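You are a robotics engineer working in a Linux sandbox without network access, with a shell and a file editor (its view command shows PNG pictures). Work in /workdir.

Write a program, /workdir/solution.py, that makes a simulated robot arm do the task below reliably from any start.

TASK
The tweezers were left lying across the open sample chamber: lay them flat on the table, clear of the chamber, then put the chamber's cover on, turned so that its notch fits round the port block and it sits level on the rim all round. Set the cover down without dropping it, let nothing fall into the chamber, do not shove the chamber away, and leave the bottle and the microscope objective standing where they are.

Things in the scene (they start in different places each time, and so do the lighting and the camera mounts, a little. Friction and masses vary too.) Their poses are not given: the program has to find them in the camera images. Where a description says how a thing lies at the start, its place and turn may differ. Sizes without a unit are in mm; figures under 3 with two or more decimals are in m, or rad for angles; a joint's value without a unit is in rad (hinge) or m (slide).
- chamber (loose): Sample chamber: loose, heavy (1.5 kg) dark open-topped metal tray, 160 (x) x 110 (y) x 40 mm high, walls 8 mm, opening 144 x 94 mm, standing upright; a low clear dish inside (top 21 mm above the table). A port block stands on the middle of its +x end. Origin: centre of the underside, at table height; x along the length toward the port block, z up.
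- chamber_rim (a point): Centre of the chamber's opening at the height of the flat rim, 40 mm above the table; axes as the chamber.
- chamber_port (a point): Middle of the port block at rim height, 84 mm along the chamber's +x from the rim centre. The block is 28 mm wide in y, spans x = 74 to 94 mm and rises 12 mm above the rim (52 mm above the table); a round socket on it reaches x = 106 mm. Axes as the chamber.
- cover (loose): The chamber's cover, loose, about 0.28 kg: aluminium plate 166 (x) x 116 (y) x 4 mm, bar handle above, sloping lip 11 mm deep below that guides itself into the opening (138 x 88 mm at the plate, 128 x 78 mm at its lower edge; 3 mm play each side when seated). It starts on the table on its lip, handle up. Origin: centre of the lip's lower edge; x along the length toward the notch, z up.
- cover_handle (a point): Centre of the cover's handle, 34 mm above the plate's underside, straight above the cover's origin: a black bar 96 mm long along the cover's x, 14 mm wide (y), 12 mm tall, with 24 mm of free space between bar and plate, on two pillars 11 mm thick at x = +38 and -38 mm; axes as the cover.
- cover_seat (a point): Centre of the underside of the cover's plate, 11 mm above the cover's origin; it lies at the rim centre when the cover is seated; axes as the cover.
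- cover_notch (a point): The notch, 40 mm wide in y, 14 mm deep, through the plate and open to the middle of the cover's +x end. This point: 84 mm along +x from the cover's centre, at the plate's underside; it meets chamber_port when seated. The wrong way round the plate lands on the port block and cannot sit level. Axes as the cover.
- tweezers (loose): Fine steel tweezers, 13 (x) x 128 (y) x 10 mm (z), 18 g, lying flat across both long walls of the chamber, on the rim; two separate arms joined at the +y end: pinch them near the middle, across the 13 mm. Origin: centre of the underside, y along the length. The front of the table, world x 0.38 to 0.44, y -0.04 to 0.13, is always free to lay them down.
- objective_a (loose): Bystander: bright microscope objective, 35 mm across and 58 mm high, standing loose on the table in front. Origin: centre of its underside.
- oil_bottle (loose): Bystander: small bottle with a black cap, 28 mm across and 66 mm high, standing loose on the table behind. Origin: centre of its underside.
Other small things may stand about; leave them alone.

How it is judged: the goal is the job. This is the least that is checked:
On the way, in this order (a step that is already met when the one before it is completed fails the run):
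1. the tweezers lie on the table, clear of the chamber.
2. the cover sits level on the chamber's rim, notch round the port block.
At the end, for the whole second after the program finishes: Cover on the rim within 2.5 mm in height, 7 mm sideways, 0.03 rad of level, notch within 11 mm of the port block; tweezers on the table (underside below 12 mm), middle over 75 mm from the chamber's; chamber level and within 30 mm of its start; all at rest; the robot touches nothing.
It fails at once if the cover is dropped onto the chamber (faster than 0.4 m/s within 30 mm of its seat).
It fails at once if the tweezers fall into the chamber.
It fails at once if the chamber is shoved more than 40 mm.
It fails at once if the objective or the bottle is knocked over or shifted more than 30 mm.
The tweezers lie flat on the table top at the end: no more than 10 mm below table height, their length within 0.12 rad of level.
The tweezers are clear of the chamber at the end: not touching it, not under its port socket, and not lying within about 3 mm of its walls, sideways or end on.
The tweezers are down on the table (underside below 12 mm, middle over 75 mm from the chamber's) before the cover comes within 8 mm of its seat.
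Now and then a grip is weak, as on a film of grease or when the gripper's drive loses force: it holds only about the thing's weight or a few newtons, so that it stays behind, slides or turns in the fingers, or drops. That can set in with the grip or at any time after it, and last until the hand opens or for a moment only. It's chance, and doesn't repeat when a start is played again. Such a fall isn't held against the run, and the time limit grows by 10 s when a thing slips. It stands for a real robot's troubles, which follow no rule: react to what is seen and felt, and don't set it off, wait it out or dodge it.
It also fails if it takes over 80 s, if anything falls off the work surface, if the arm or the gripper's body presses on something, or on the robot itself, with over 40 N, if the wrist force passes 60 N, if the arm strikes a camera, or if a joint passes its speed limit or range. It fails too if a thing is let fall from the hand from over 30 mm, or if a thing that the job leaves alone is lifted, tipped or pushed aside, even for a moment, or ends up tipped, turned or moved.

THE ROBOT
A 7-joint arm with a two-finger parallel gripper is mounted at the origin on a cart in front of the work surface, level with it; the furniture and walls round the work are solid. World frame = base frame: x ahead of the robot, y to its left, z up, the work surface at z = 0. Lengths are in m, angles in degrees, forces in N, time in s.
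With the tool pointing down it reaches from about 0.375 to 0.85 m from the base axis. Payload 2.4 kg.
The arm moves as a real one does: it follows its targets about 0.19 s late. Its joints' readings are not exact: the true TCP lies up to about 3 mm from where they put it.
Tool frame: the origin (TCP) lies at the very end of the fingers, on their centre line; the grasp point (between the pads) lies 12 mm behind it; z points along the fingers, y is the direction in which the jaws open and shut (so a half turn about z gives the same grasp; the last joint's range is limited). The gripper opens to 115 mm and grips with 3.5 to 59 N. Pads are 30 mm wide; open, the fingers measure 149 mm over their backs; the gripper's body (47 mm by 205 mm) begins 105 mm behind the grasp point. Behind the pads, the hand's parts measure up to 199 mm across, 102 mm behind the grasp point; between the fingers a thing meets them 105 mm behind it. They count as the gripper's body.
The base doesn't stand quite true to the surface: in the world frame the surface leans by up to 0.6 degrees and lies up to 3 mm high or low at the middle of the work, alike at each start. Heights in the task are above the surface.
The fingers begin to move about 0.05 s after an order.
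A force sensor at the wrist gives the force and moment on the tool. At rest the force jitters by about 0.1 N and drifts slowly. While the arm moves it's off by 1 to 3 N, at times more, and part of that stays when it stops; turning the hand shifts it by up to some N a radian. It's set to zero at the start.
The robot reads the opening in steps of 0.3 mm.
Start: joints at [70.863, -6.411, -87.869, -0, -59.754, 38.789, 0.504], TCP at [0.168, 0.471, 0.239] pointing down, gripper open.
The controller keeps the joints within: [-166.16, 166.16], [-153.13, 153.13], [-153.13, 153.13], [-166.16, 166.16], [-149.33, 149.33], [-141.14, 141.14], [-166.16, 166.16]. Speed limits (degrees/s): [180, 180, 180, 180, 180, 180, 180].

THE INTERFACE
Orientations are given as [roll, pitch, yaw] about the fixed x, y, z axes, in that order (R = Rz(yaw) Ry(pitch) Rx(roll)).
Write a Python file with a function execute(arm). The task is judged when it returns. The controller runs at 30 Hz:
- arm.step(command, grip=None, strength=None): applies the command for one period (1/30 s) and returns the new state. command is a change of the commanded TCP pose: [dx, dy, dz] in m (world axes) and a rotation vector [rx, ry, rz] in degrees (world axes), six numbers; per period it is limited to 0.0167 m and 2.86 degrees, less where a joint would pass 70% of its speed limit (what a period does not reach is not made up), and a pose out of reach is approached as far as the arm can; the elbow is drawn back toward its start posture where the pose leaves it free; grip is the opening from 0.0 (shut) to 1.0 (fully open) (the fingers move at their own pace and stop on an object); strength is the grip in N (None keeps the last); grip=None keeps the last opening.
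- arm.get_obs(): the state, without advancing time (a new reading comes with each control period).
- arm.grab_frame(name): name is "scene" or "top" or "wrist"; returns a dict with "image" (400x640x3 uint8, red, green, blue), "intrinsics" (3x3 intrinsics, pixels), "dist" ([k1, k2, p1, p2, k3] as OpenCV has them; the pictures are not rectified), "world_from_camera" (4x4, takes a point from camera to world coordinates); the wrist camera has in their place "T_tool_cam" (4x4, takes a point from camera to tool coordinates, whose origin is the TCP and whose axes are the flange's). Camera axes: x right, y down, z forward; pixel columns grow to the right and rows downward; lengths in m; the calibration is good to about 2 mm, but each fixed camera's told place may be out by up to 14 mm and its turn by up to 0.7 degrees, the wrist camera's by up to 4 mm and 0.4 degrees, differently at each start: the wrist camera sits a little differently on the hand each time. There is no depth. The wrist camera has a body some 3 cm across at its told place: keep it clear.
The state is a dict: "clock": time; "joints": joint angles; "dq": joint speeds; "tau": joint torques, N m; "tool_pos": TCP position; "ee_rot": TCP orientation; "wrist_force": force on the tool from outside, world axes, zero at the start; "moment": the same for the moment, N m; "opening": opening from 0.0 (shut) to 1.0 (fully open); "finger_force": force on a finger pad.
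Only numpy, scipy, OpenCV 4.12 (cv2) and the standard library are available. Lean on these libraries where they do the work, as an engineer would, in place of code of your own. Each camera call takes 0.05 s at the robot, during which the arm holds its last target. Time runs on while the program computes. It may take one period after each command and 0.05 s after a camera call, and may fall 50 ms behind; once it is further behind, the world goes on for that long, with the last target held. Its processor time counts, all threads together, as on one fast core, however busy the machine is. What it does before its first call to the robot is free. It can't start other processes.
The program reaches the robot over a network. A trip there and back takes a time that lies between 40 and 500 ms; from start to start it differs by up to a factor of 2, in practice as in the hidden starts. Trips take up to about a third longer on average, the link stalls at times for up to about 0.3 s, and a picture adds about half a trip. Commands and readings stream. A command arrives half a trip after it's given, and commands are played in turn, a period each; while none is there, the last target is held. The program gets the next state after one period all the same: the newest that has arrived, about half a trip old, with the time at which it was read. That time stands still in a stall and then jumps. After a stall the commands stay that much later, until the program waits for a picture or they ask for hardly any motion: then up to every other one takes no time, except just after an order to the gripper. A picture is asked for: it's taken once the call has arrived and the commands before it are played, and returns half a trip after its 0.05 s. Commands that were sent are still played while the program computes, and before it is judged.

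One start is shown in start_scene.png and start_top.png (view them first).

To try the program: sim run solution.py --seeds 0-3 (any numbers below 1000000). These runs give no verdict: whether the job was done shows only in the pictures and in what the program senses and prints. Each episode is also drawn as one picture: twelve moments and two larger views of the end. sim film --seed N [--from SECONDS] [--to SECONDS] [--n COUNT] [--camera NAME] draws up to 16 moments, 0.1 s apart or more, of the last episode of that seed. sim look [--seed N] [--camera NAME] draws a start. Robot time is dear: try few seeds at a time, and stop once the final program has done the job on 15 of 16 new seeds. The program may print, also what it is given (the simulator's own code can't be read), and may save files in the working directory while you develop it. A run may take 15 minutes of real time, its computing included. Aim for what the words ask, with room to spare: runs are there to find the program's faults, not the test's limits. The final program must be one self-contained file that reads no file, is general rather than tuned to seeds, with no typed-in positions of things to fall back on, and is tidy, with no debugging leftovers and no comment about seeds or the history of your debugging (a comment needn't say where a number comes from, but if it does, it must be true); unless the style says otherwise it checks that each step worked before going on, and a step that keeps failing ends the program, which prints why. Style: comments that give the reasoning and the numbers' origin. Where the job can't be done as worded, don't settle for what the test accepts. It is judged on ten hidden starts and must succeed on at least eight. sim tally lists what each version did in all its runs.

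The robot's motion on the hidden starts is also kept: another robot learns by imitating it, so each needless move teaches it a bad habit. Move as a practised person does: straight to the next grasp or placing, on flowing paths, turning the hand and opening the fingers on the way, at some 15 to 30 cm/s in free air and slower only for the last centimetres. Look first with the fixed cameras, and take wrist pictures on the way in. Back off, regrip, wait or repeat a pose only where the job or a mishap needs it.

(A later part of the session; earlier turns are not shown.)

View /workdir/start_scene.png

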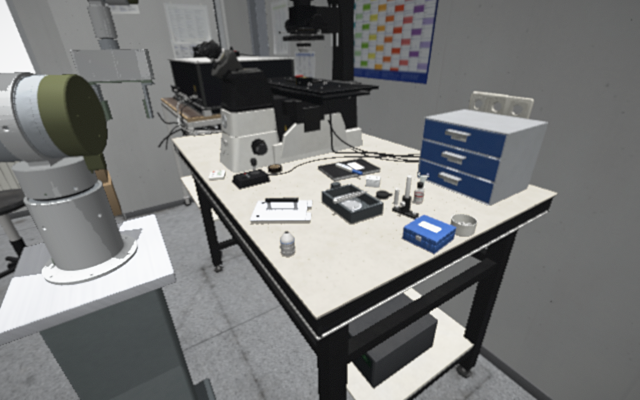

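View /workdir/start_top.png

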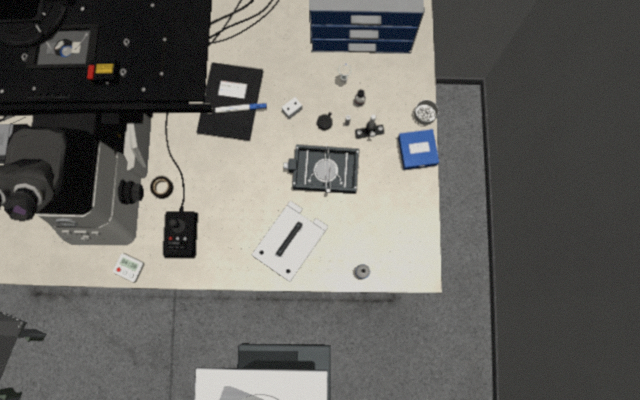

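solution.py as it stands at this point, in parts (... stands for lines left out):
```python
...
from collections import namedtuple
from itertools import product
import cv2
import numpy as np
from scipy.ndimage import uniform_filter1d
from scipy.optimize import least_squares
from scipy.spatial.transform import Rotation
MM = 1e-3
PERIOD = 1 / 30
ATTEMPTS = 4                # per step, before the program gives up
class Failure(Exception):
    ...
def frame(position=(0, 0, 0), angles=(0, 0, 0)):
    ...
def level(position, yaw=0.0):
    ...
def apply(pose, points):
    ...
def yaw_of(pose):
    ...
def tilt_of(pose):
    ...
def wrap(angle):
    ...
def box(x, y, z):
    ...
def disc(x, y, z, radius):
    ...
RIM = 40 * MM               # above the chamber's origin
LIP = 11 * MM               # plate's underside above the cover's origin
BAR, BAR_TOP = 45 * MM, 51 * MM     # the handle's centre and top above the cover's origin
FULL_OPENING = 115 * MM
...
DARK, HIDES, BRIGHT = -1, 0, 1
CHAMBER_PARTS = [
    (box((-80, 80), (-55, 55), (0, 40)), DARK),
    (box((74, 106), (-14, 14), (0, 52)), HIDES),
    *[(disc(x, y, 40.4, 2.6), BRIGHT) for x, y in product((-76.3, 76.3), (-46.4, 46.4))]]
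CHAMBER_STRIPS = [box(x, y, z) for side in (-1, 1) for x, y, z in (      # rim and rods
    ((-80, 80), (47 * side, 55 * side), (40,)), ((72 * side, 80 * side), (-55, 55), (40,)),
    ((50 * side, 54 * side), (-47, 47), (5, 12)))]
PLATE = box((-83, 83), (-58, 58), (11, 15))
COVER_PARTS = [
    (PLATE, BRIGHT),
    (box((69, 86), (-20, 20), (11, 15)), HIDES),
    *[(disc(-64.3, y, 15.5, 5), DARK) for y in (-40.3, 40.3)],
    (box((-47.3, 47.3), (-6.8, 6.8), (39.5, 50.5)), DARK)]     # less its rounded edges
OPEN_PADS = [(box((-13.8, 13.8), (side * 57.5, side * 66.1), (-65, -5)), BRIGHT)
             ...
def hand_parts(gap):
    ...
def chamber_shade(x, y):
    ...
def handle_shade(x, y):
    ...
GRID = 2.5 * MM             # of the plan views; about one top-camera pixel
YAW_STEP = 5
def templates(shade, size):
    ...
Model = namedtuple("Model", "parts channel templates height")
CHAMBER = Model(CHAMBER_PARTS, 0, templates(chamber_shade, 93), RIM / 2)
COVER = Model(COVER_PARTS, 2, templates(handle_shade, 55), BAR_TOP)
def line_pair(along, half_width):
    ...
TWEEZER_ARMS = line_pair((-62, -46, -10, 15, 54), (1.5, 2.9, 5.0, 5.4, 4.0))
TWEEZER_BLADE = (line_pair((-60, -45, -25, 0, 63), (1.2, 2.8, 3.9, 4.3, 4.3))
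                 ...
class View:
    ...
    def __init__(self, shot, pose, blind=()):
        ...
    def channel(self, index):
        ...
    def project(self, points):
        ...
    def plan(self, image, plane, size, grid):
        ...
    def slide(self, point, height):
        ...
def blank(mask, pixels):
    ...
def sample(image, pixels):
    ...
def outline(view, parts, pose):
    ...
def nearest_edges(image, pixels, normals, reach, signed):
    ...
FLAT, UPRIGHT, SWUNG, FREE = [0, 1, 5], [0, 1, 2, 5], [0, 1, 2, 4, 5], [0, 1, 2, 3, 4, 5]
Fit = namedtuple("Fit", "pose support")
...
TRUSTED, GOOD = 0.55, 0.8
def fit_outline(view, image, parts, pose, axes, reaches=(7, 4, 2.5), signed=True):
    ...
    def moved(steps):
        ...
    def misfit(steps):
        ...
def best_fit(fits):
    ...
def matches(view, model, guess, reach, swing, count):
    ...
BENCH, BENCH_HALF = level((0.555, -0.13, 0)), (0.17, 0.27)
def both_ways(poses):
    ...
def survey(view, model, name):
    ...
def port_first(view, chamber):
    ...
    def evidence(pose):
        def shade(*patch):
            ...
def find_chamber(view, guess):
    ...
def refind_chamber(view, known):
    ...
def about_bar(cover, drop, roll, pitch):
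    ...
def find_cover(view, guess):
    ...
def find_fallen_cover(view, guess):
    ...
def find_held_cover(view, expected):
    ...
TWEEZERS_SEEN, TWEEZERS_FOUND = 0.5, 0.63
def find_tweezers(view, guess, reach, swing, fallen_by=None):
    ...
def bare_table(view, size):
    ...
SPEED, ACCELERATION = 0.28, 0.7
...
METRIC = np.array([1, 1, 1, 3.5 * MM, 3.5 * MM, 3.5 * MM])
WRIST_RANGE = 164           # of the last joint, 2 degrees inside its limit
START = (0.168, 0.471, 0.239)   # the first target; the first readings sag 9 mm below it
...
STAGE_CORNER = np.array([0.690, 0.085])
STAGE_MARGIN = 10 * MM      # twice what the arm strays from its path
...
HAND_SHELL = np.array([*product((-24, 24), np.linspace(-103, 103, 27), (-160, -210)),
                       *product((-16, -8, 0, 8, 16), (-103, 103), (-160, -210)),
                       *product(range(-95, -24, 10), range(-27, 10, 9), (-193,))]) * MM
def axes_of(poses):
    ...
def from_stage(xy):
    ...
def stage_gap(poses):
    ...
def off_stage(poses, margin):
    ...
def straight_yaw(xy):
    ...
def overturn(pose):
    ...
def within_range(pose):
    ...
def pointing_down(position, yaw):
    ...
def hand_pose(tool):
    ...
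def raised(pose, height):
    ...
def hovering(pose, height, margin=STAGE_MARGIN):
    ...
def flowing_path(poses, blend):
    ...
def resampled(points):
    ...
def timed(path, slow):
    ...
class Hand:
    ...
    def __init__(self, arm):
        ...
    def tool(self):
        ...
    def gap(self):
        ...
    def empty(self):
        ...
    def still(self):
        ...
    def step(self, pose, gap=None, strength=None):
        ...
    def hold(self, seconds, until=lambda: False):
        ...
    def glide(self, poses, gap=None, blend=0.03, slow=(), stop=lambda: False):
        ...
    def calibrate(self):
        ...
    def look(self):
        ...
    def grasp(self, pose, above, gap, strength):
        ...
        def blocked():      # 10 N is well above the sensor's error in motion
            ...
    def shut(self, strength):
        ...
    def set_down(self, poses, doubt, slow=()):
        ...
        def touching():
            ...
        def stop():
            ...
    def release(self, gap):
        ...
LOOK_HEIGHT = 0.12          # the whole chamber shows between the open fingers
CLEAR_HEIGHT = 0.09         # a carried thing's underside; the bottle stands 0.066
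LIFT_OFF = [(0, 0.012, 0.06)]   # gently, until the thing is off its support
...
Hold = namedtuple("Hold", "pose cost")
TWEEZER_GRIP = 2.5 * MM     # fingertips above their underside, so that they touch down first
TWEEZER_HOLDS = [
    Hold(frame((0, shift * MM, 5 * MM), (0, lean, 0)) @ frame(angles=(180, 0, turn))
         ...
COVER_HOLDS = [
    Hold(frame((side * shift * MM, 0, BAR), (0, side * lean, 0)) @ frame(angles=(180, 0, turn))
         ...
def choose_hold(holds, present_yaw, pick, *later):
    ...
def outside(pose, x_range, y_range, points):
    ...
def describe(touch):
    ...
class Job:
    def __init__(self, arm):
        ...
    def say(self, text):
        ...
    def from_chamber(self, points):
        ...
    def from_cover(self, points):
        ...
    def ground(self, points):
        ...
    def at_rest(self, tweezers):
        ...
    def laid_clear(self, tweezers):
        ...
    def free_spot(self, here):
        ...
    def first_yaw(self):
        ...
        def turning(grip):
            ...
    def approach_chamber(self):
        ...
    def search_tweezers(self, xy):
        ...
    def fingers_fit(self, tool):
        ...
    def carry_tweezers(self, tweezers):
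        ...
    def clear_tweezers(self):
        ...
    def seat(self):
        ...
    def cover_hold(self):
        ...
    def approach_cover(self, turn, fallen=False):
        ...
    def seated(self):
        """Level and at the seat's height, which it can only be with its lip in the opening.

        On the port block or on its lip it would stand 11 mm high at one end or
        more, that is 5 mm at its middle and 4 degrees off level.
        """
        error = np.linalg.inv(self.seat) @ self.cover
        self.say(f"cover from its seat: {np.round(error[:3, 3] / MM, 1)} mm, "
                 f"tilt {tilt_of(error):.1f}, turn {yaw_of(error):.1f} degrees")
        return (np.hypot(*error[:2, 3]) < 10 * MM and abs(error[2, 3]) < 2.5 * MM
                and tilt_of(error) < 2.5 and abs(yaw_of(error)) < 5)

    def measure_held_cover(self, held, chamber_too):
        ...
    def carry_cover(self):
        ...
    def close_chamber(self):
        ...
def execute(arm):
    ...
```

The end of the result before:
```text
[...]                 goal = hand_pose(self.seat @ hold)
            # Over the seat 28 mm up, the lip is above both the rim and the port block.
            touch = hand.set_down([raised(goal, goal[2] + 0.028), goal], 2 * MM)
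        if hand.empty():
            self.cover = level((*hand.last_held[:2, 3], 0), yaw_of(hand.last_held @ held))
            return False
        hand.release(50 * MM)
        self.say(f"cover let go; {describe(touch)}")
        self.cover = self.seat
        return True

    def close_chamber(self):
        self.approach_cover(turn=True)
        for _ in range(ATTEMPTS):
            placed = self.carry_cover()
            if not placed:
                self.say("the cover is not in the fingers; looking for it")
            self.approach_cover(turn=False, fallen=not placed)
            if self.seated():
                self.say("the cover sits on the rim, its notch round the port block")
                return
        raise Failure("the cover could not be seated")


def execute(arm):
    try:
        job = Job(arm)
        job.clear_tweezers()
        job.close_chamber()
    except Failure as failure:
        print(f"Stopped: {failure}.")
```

```bash
cd /workdir && sim film --seed 215 --from 9.6 --to 11.1 --n 16 --camera wrist; sim film --seed 215 --from 5.8 --to 7.3 --n 16 --camera wrist; sim tally | tail -30
```

```text
picture: /workdir/pics/part_4_215.png
picture: /workdir/pics/part_5_215.png
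version 1, probe0.py: 1 runs, on seeds 0; peak wrist force 1 N, highest fall 0 mm, largest shift of a thing to be left alone 0 mm
version 2, probe1.py: 3 runs, on seeds 0,7,25; peak wrist force 0 N, highest fall 0 mm, largest shift of a thing to be left alone 0 mm
version 3, probe1.py: 3 runs, on seeds 0,7,25; peak wrist force 2 N, highest fall 0 mm, largest shift of a thing to be left alone 0 mm
version 4, dev.py: 17 runs, on seeds 0,2,8-9,20-22,44,100-107; peak wrist force 49 N, highest fall 0 mm, largest shift of a thing to be left alone 0 mm
version 5, drop.py: 4 runs, on seeds 101,103; peak wrist force 47 N, highest fall 51 mm, largest shift of a thing to be left alone 0 mm
version 6, drop.py: 3 runs, on seeds 102-103,106; peak wrist force 18 N, highest fall 29 mm, largest shift of a thing to be left alone 0 mm
version 7, solution.py as it stands: 16 runs, on seeds 200-215; peak wrist force 24 N, highest fall 5 mm, largest shift of a thing to be left alone 0 mm
```

View /workdir/pics/part_4_215.png

View /workdir/pics/part_5_215.png

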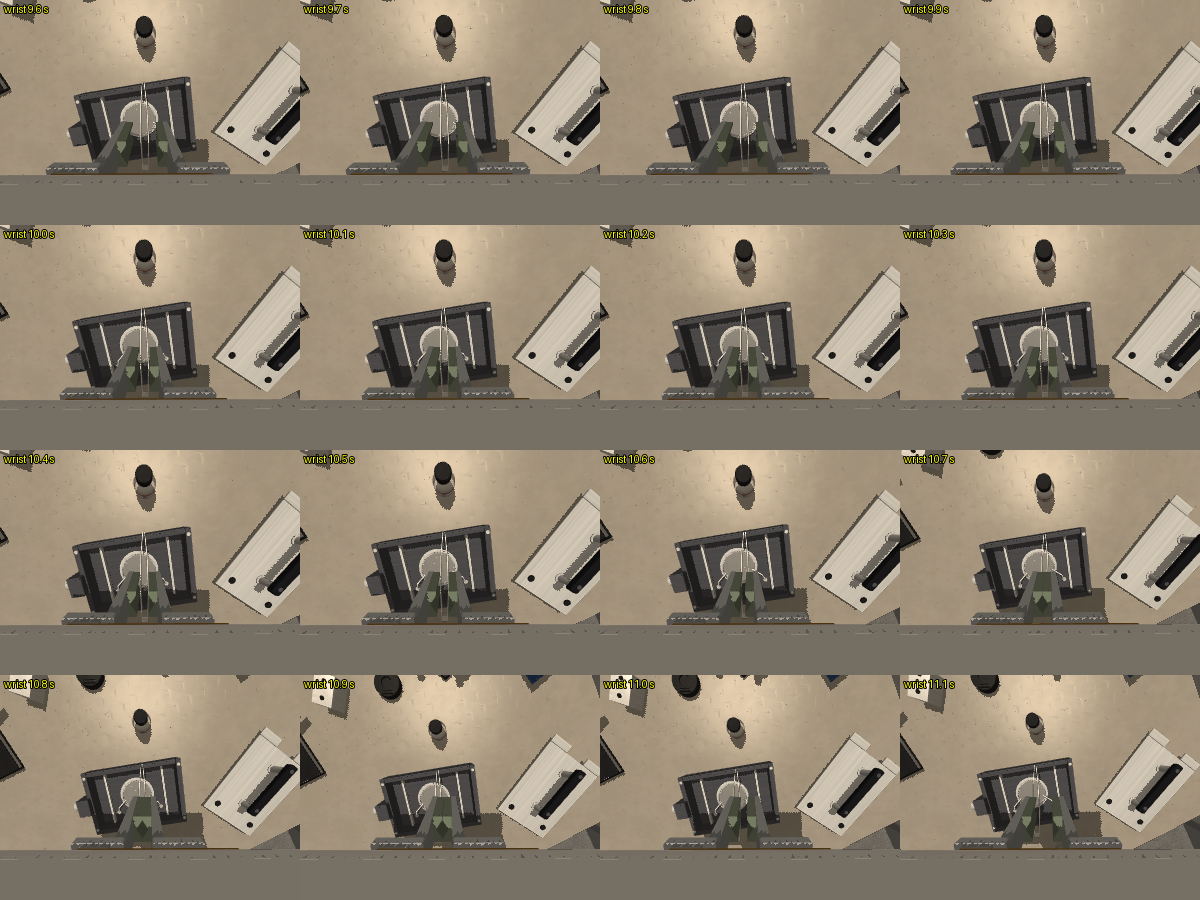

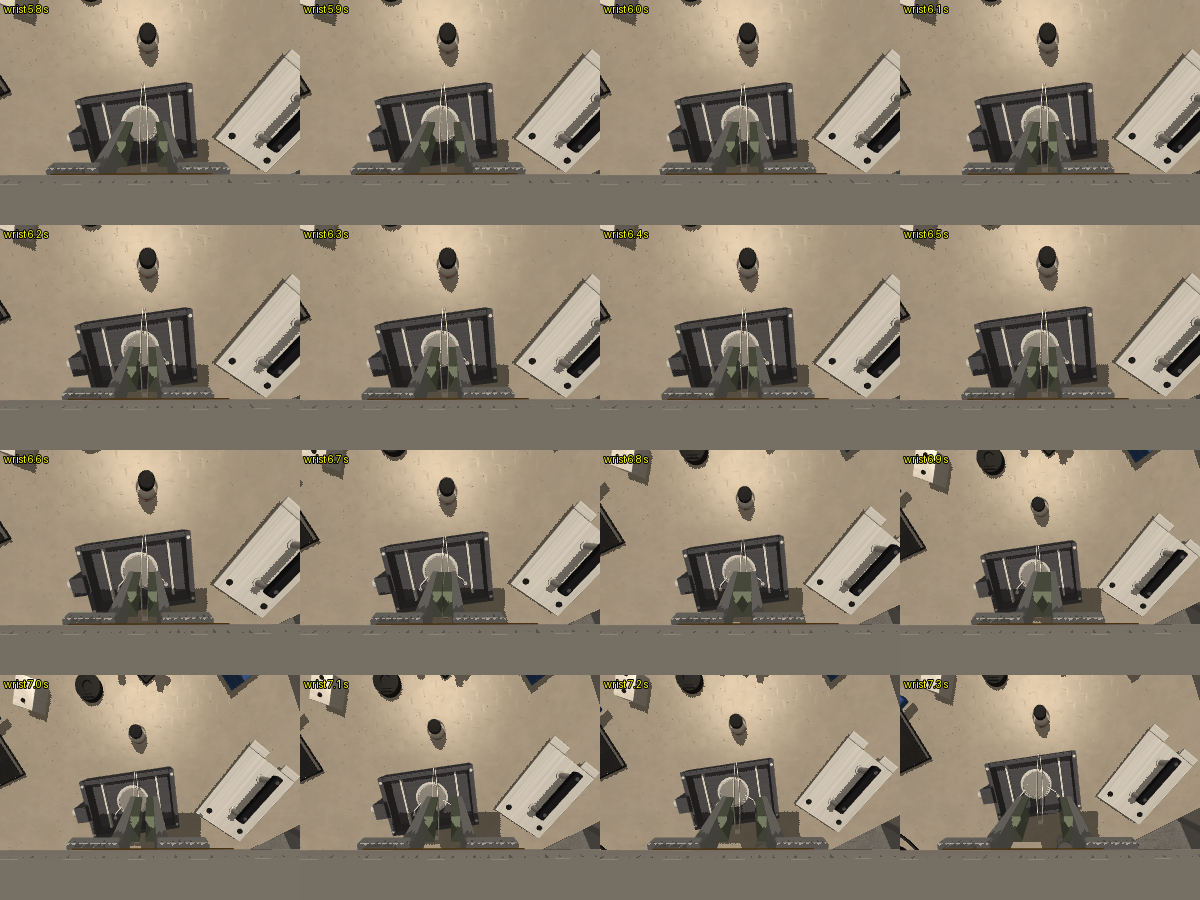

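```bash
cd /workdir && cp solution.py solution_v7.bak && python3 - <<'E'
s=open('solution.py').read()
s=s.replace('''        more, that is 5 mm at its middle and 4 degrees off level.
''','''        more, that is 5 mm at its middle and 4 degrees off level. It cannot lie
        below the seat, so a slightly low reading is the camera's error.
''')
s=s.replace("abs(error[2, 3]) < 2.5 * MM\n","-5 * MM < error[2, 3] < 2.5 * MM\n")
open('solution.py','w').write(s)
E
diff solution_v7.bak solution.py; sim run solution.py --seeds 213,215
```

```text
1015c1015,1016
<         more, that is 5 mm at its middle and 4 degrees off level.
---
>         more, that is 5 mm at its middle and 4 degrees off level. It cannot lie
>         below the seat, so a slightly low reading is the camera's error.
1020c1021
<         return (np.hypot(*error[:2, 3]) < 10 * MM and abs(error[2, 3]) < 2.5 * MM
---
>         return (np.hypot(*error[:2, 3]) < 10 * MM and -5 * MM < error[2, 3] < 2.5 * MM
seed 213: ran (21.39 s, 0.34 s of it while the program computed)
  peaks (forces smoothed over 0.04 s; joint_speed as a share of its limit): {'wrist_N': 8.25, 'joint_speed': 0.57}
  printed:
      5.2 s  chamber found, outline 99%
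      9.5 s  tweezers let go; the touch came +2.6 mm from the expected height
      9.5 s  the tweezers lie on the table, clear of the chamber
     18.8 s  cover let go; the touch came -2.0 mm from the expected height
     20.1 s  cover from its seat: [ 0.8 -1.6 -2.5] mm, tilt 0.0, turn 0.2 degrees
     20.1 s  the cover sits on the rim, its notch round the port block
seed 215: ran (20.48 s, 0.37 s of it while the program computed)
  peaks (forces smoothed over 0.04 s; joint_speed as a share of its limit): {'wrist_N': 15.13, 'joint_speed': 0.34}
  printed:
      4.4 s  chamber found, outline 99%
      8.8 s  tweezers let go; the touch came +0.2 mm from the expected height
      8.8 s  the tweezers lie on the table, clear of the chamber
     17.9 s  cover let go; the touch came +0.3 mm from the expected height
     19.1 s  cover from its seat: [ 0.2 -2.   0.6] mm, tilt 0.0, turn 0.1 degrees
     19.1 s  the cover sits on the rim, its notch round the port block
seed 213 drawn, picture: /workdir/pics/film_49_213.png
seed 215 drawn, picture: /workdir/pics/film_49_215.png
2 run
```

View /workdir/pics/film_49_213.png

View /workdir/pics/film_49_215.png

```bash
cd /workdir && rm solution_v7.bak; sim tally | tail -3; awk 'length>100' solution.py | wc -l; grep -n -i -E 'seed|open\(|debug' solution.py
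```

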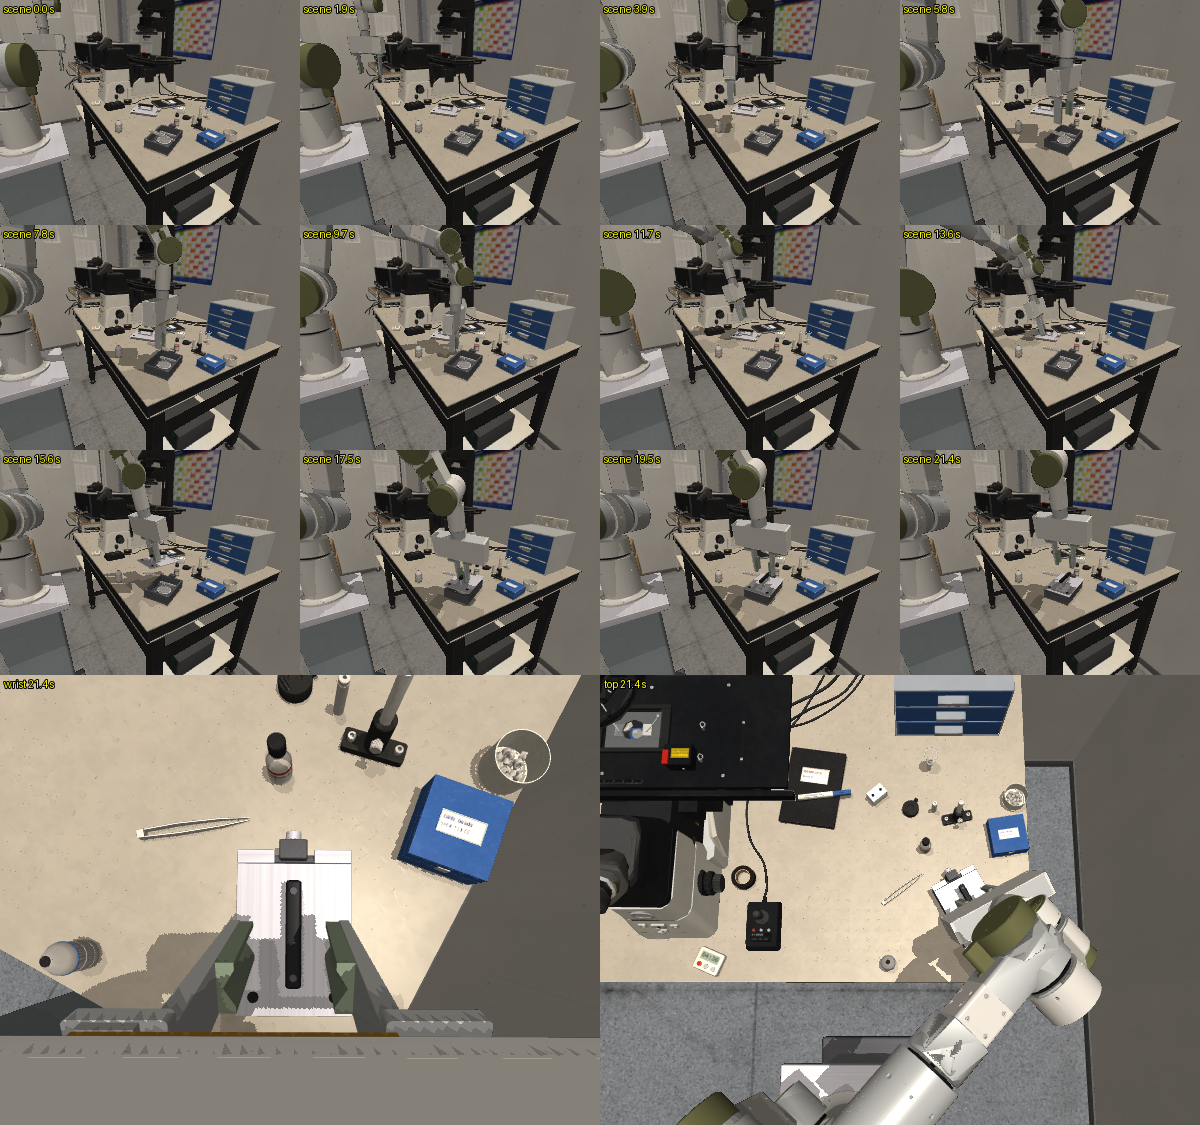

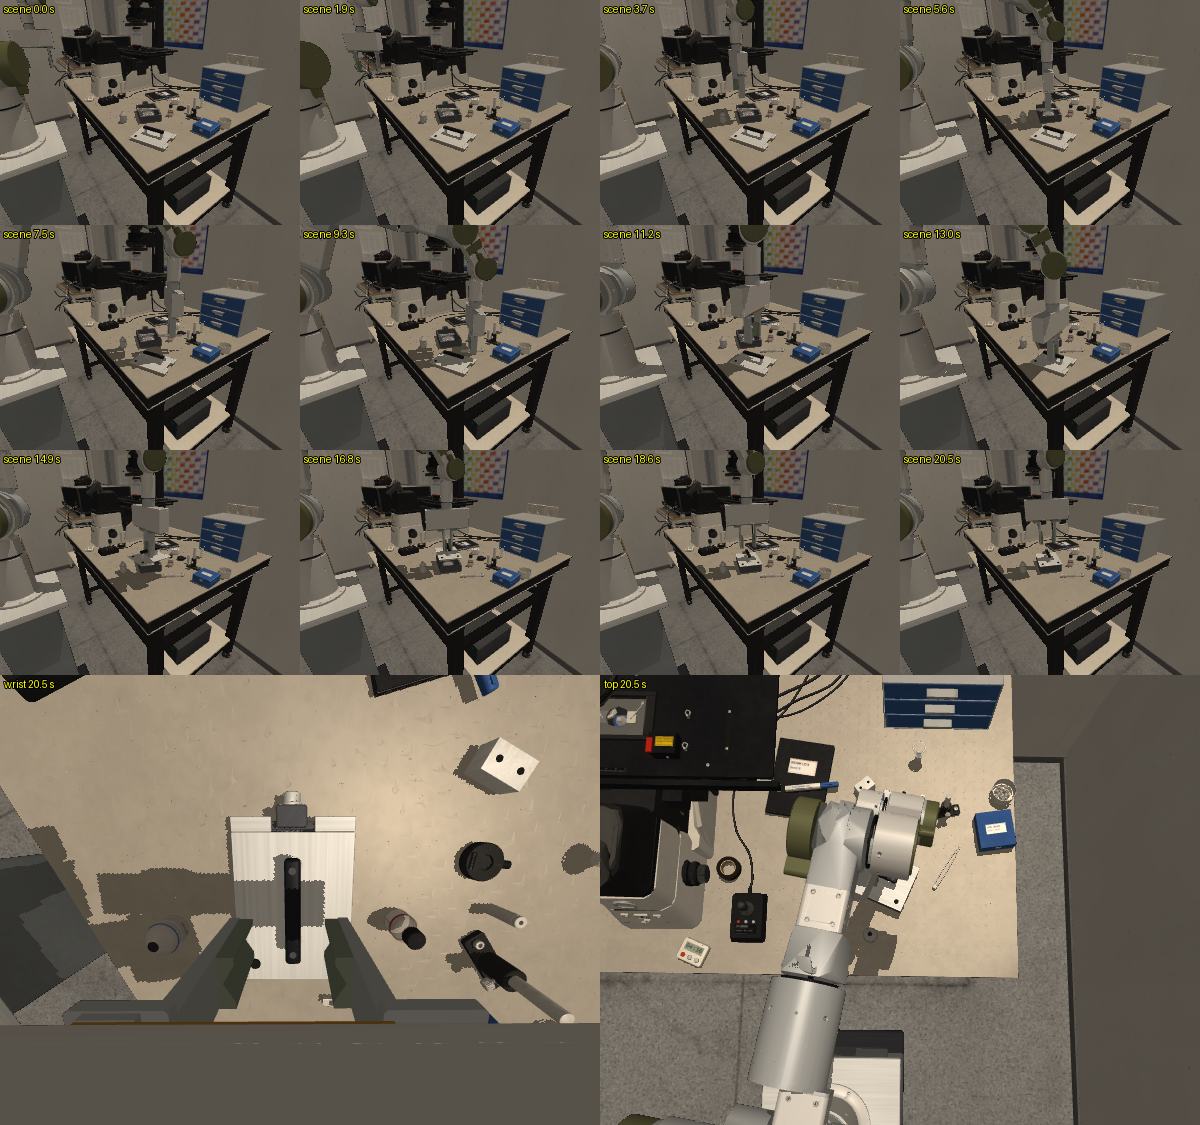

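```text
version 6, drop.py: 3 runs, on seeds 102-103,106; peak wrist force 18 N, highest fall 29 mm, largest shift of a thing to be left alone 0 mm
version 7, solution.py: 16 runs, on seeds 200-215; peak wrist force 24 N, highest fall 5 mm, largest shift of a thing to be left alone 0 mm
version 8, solution.py as it stands: 2 runs, on seeds 213,215; peak wrist force 15 N, highest fall 0 mm, largest shift of a thing to be left alone 0 mm
0
```

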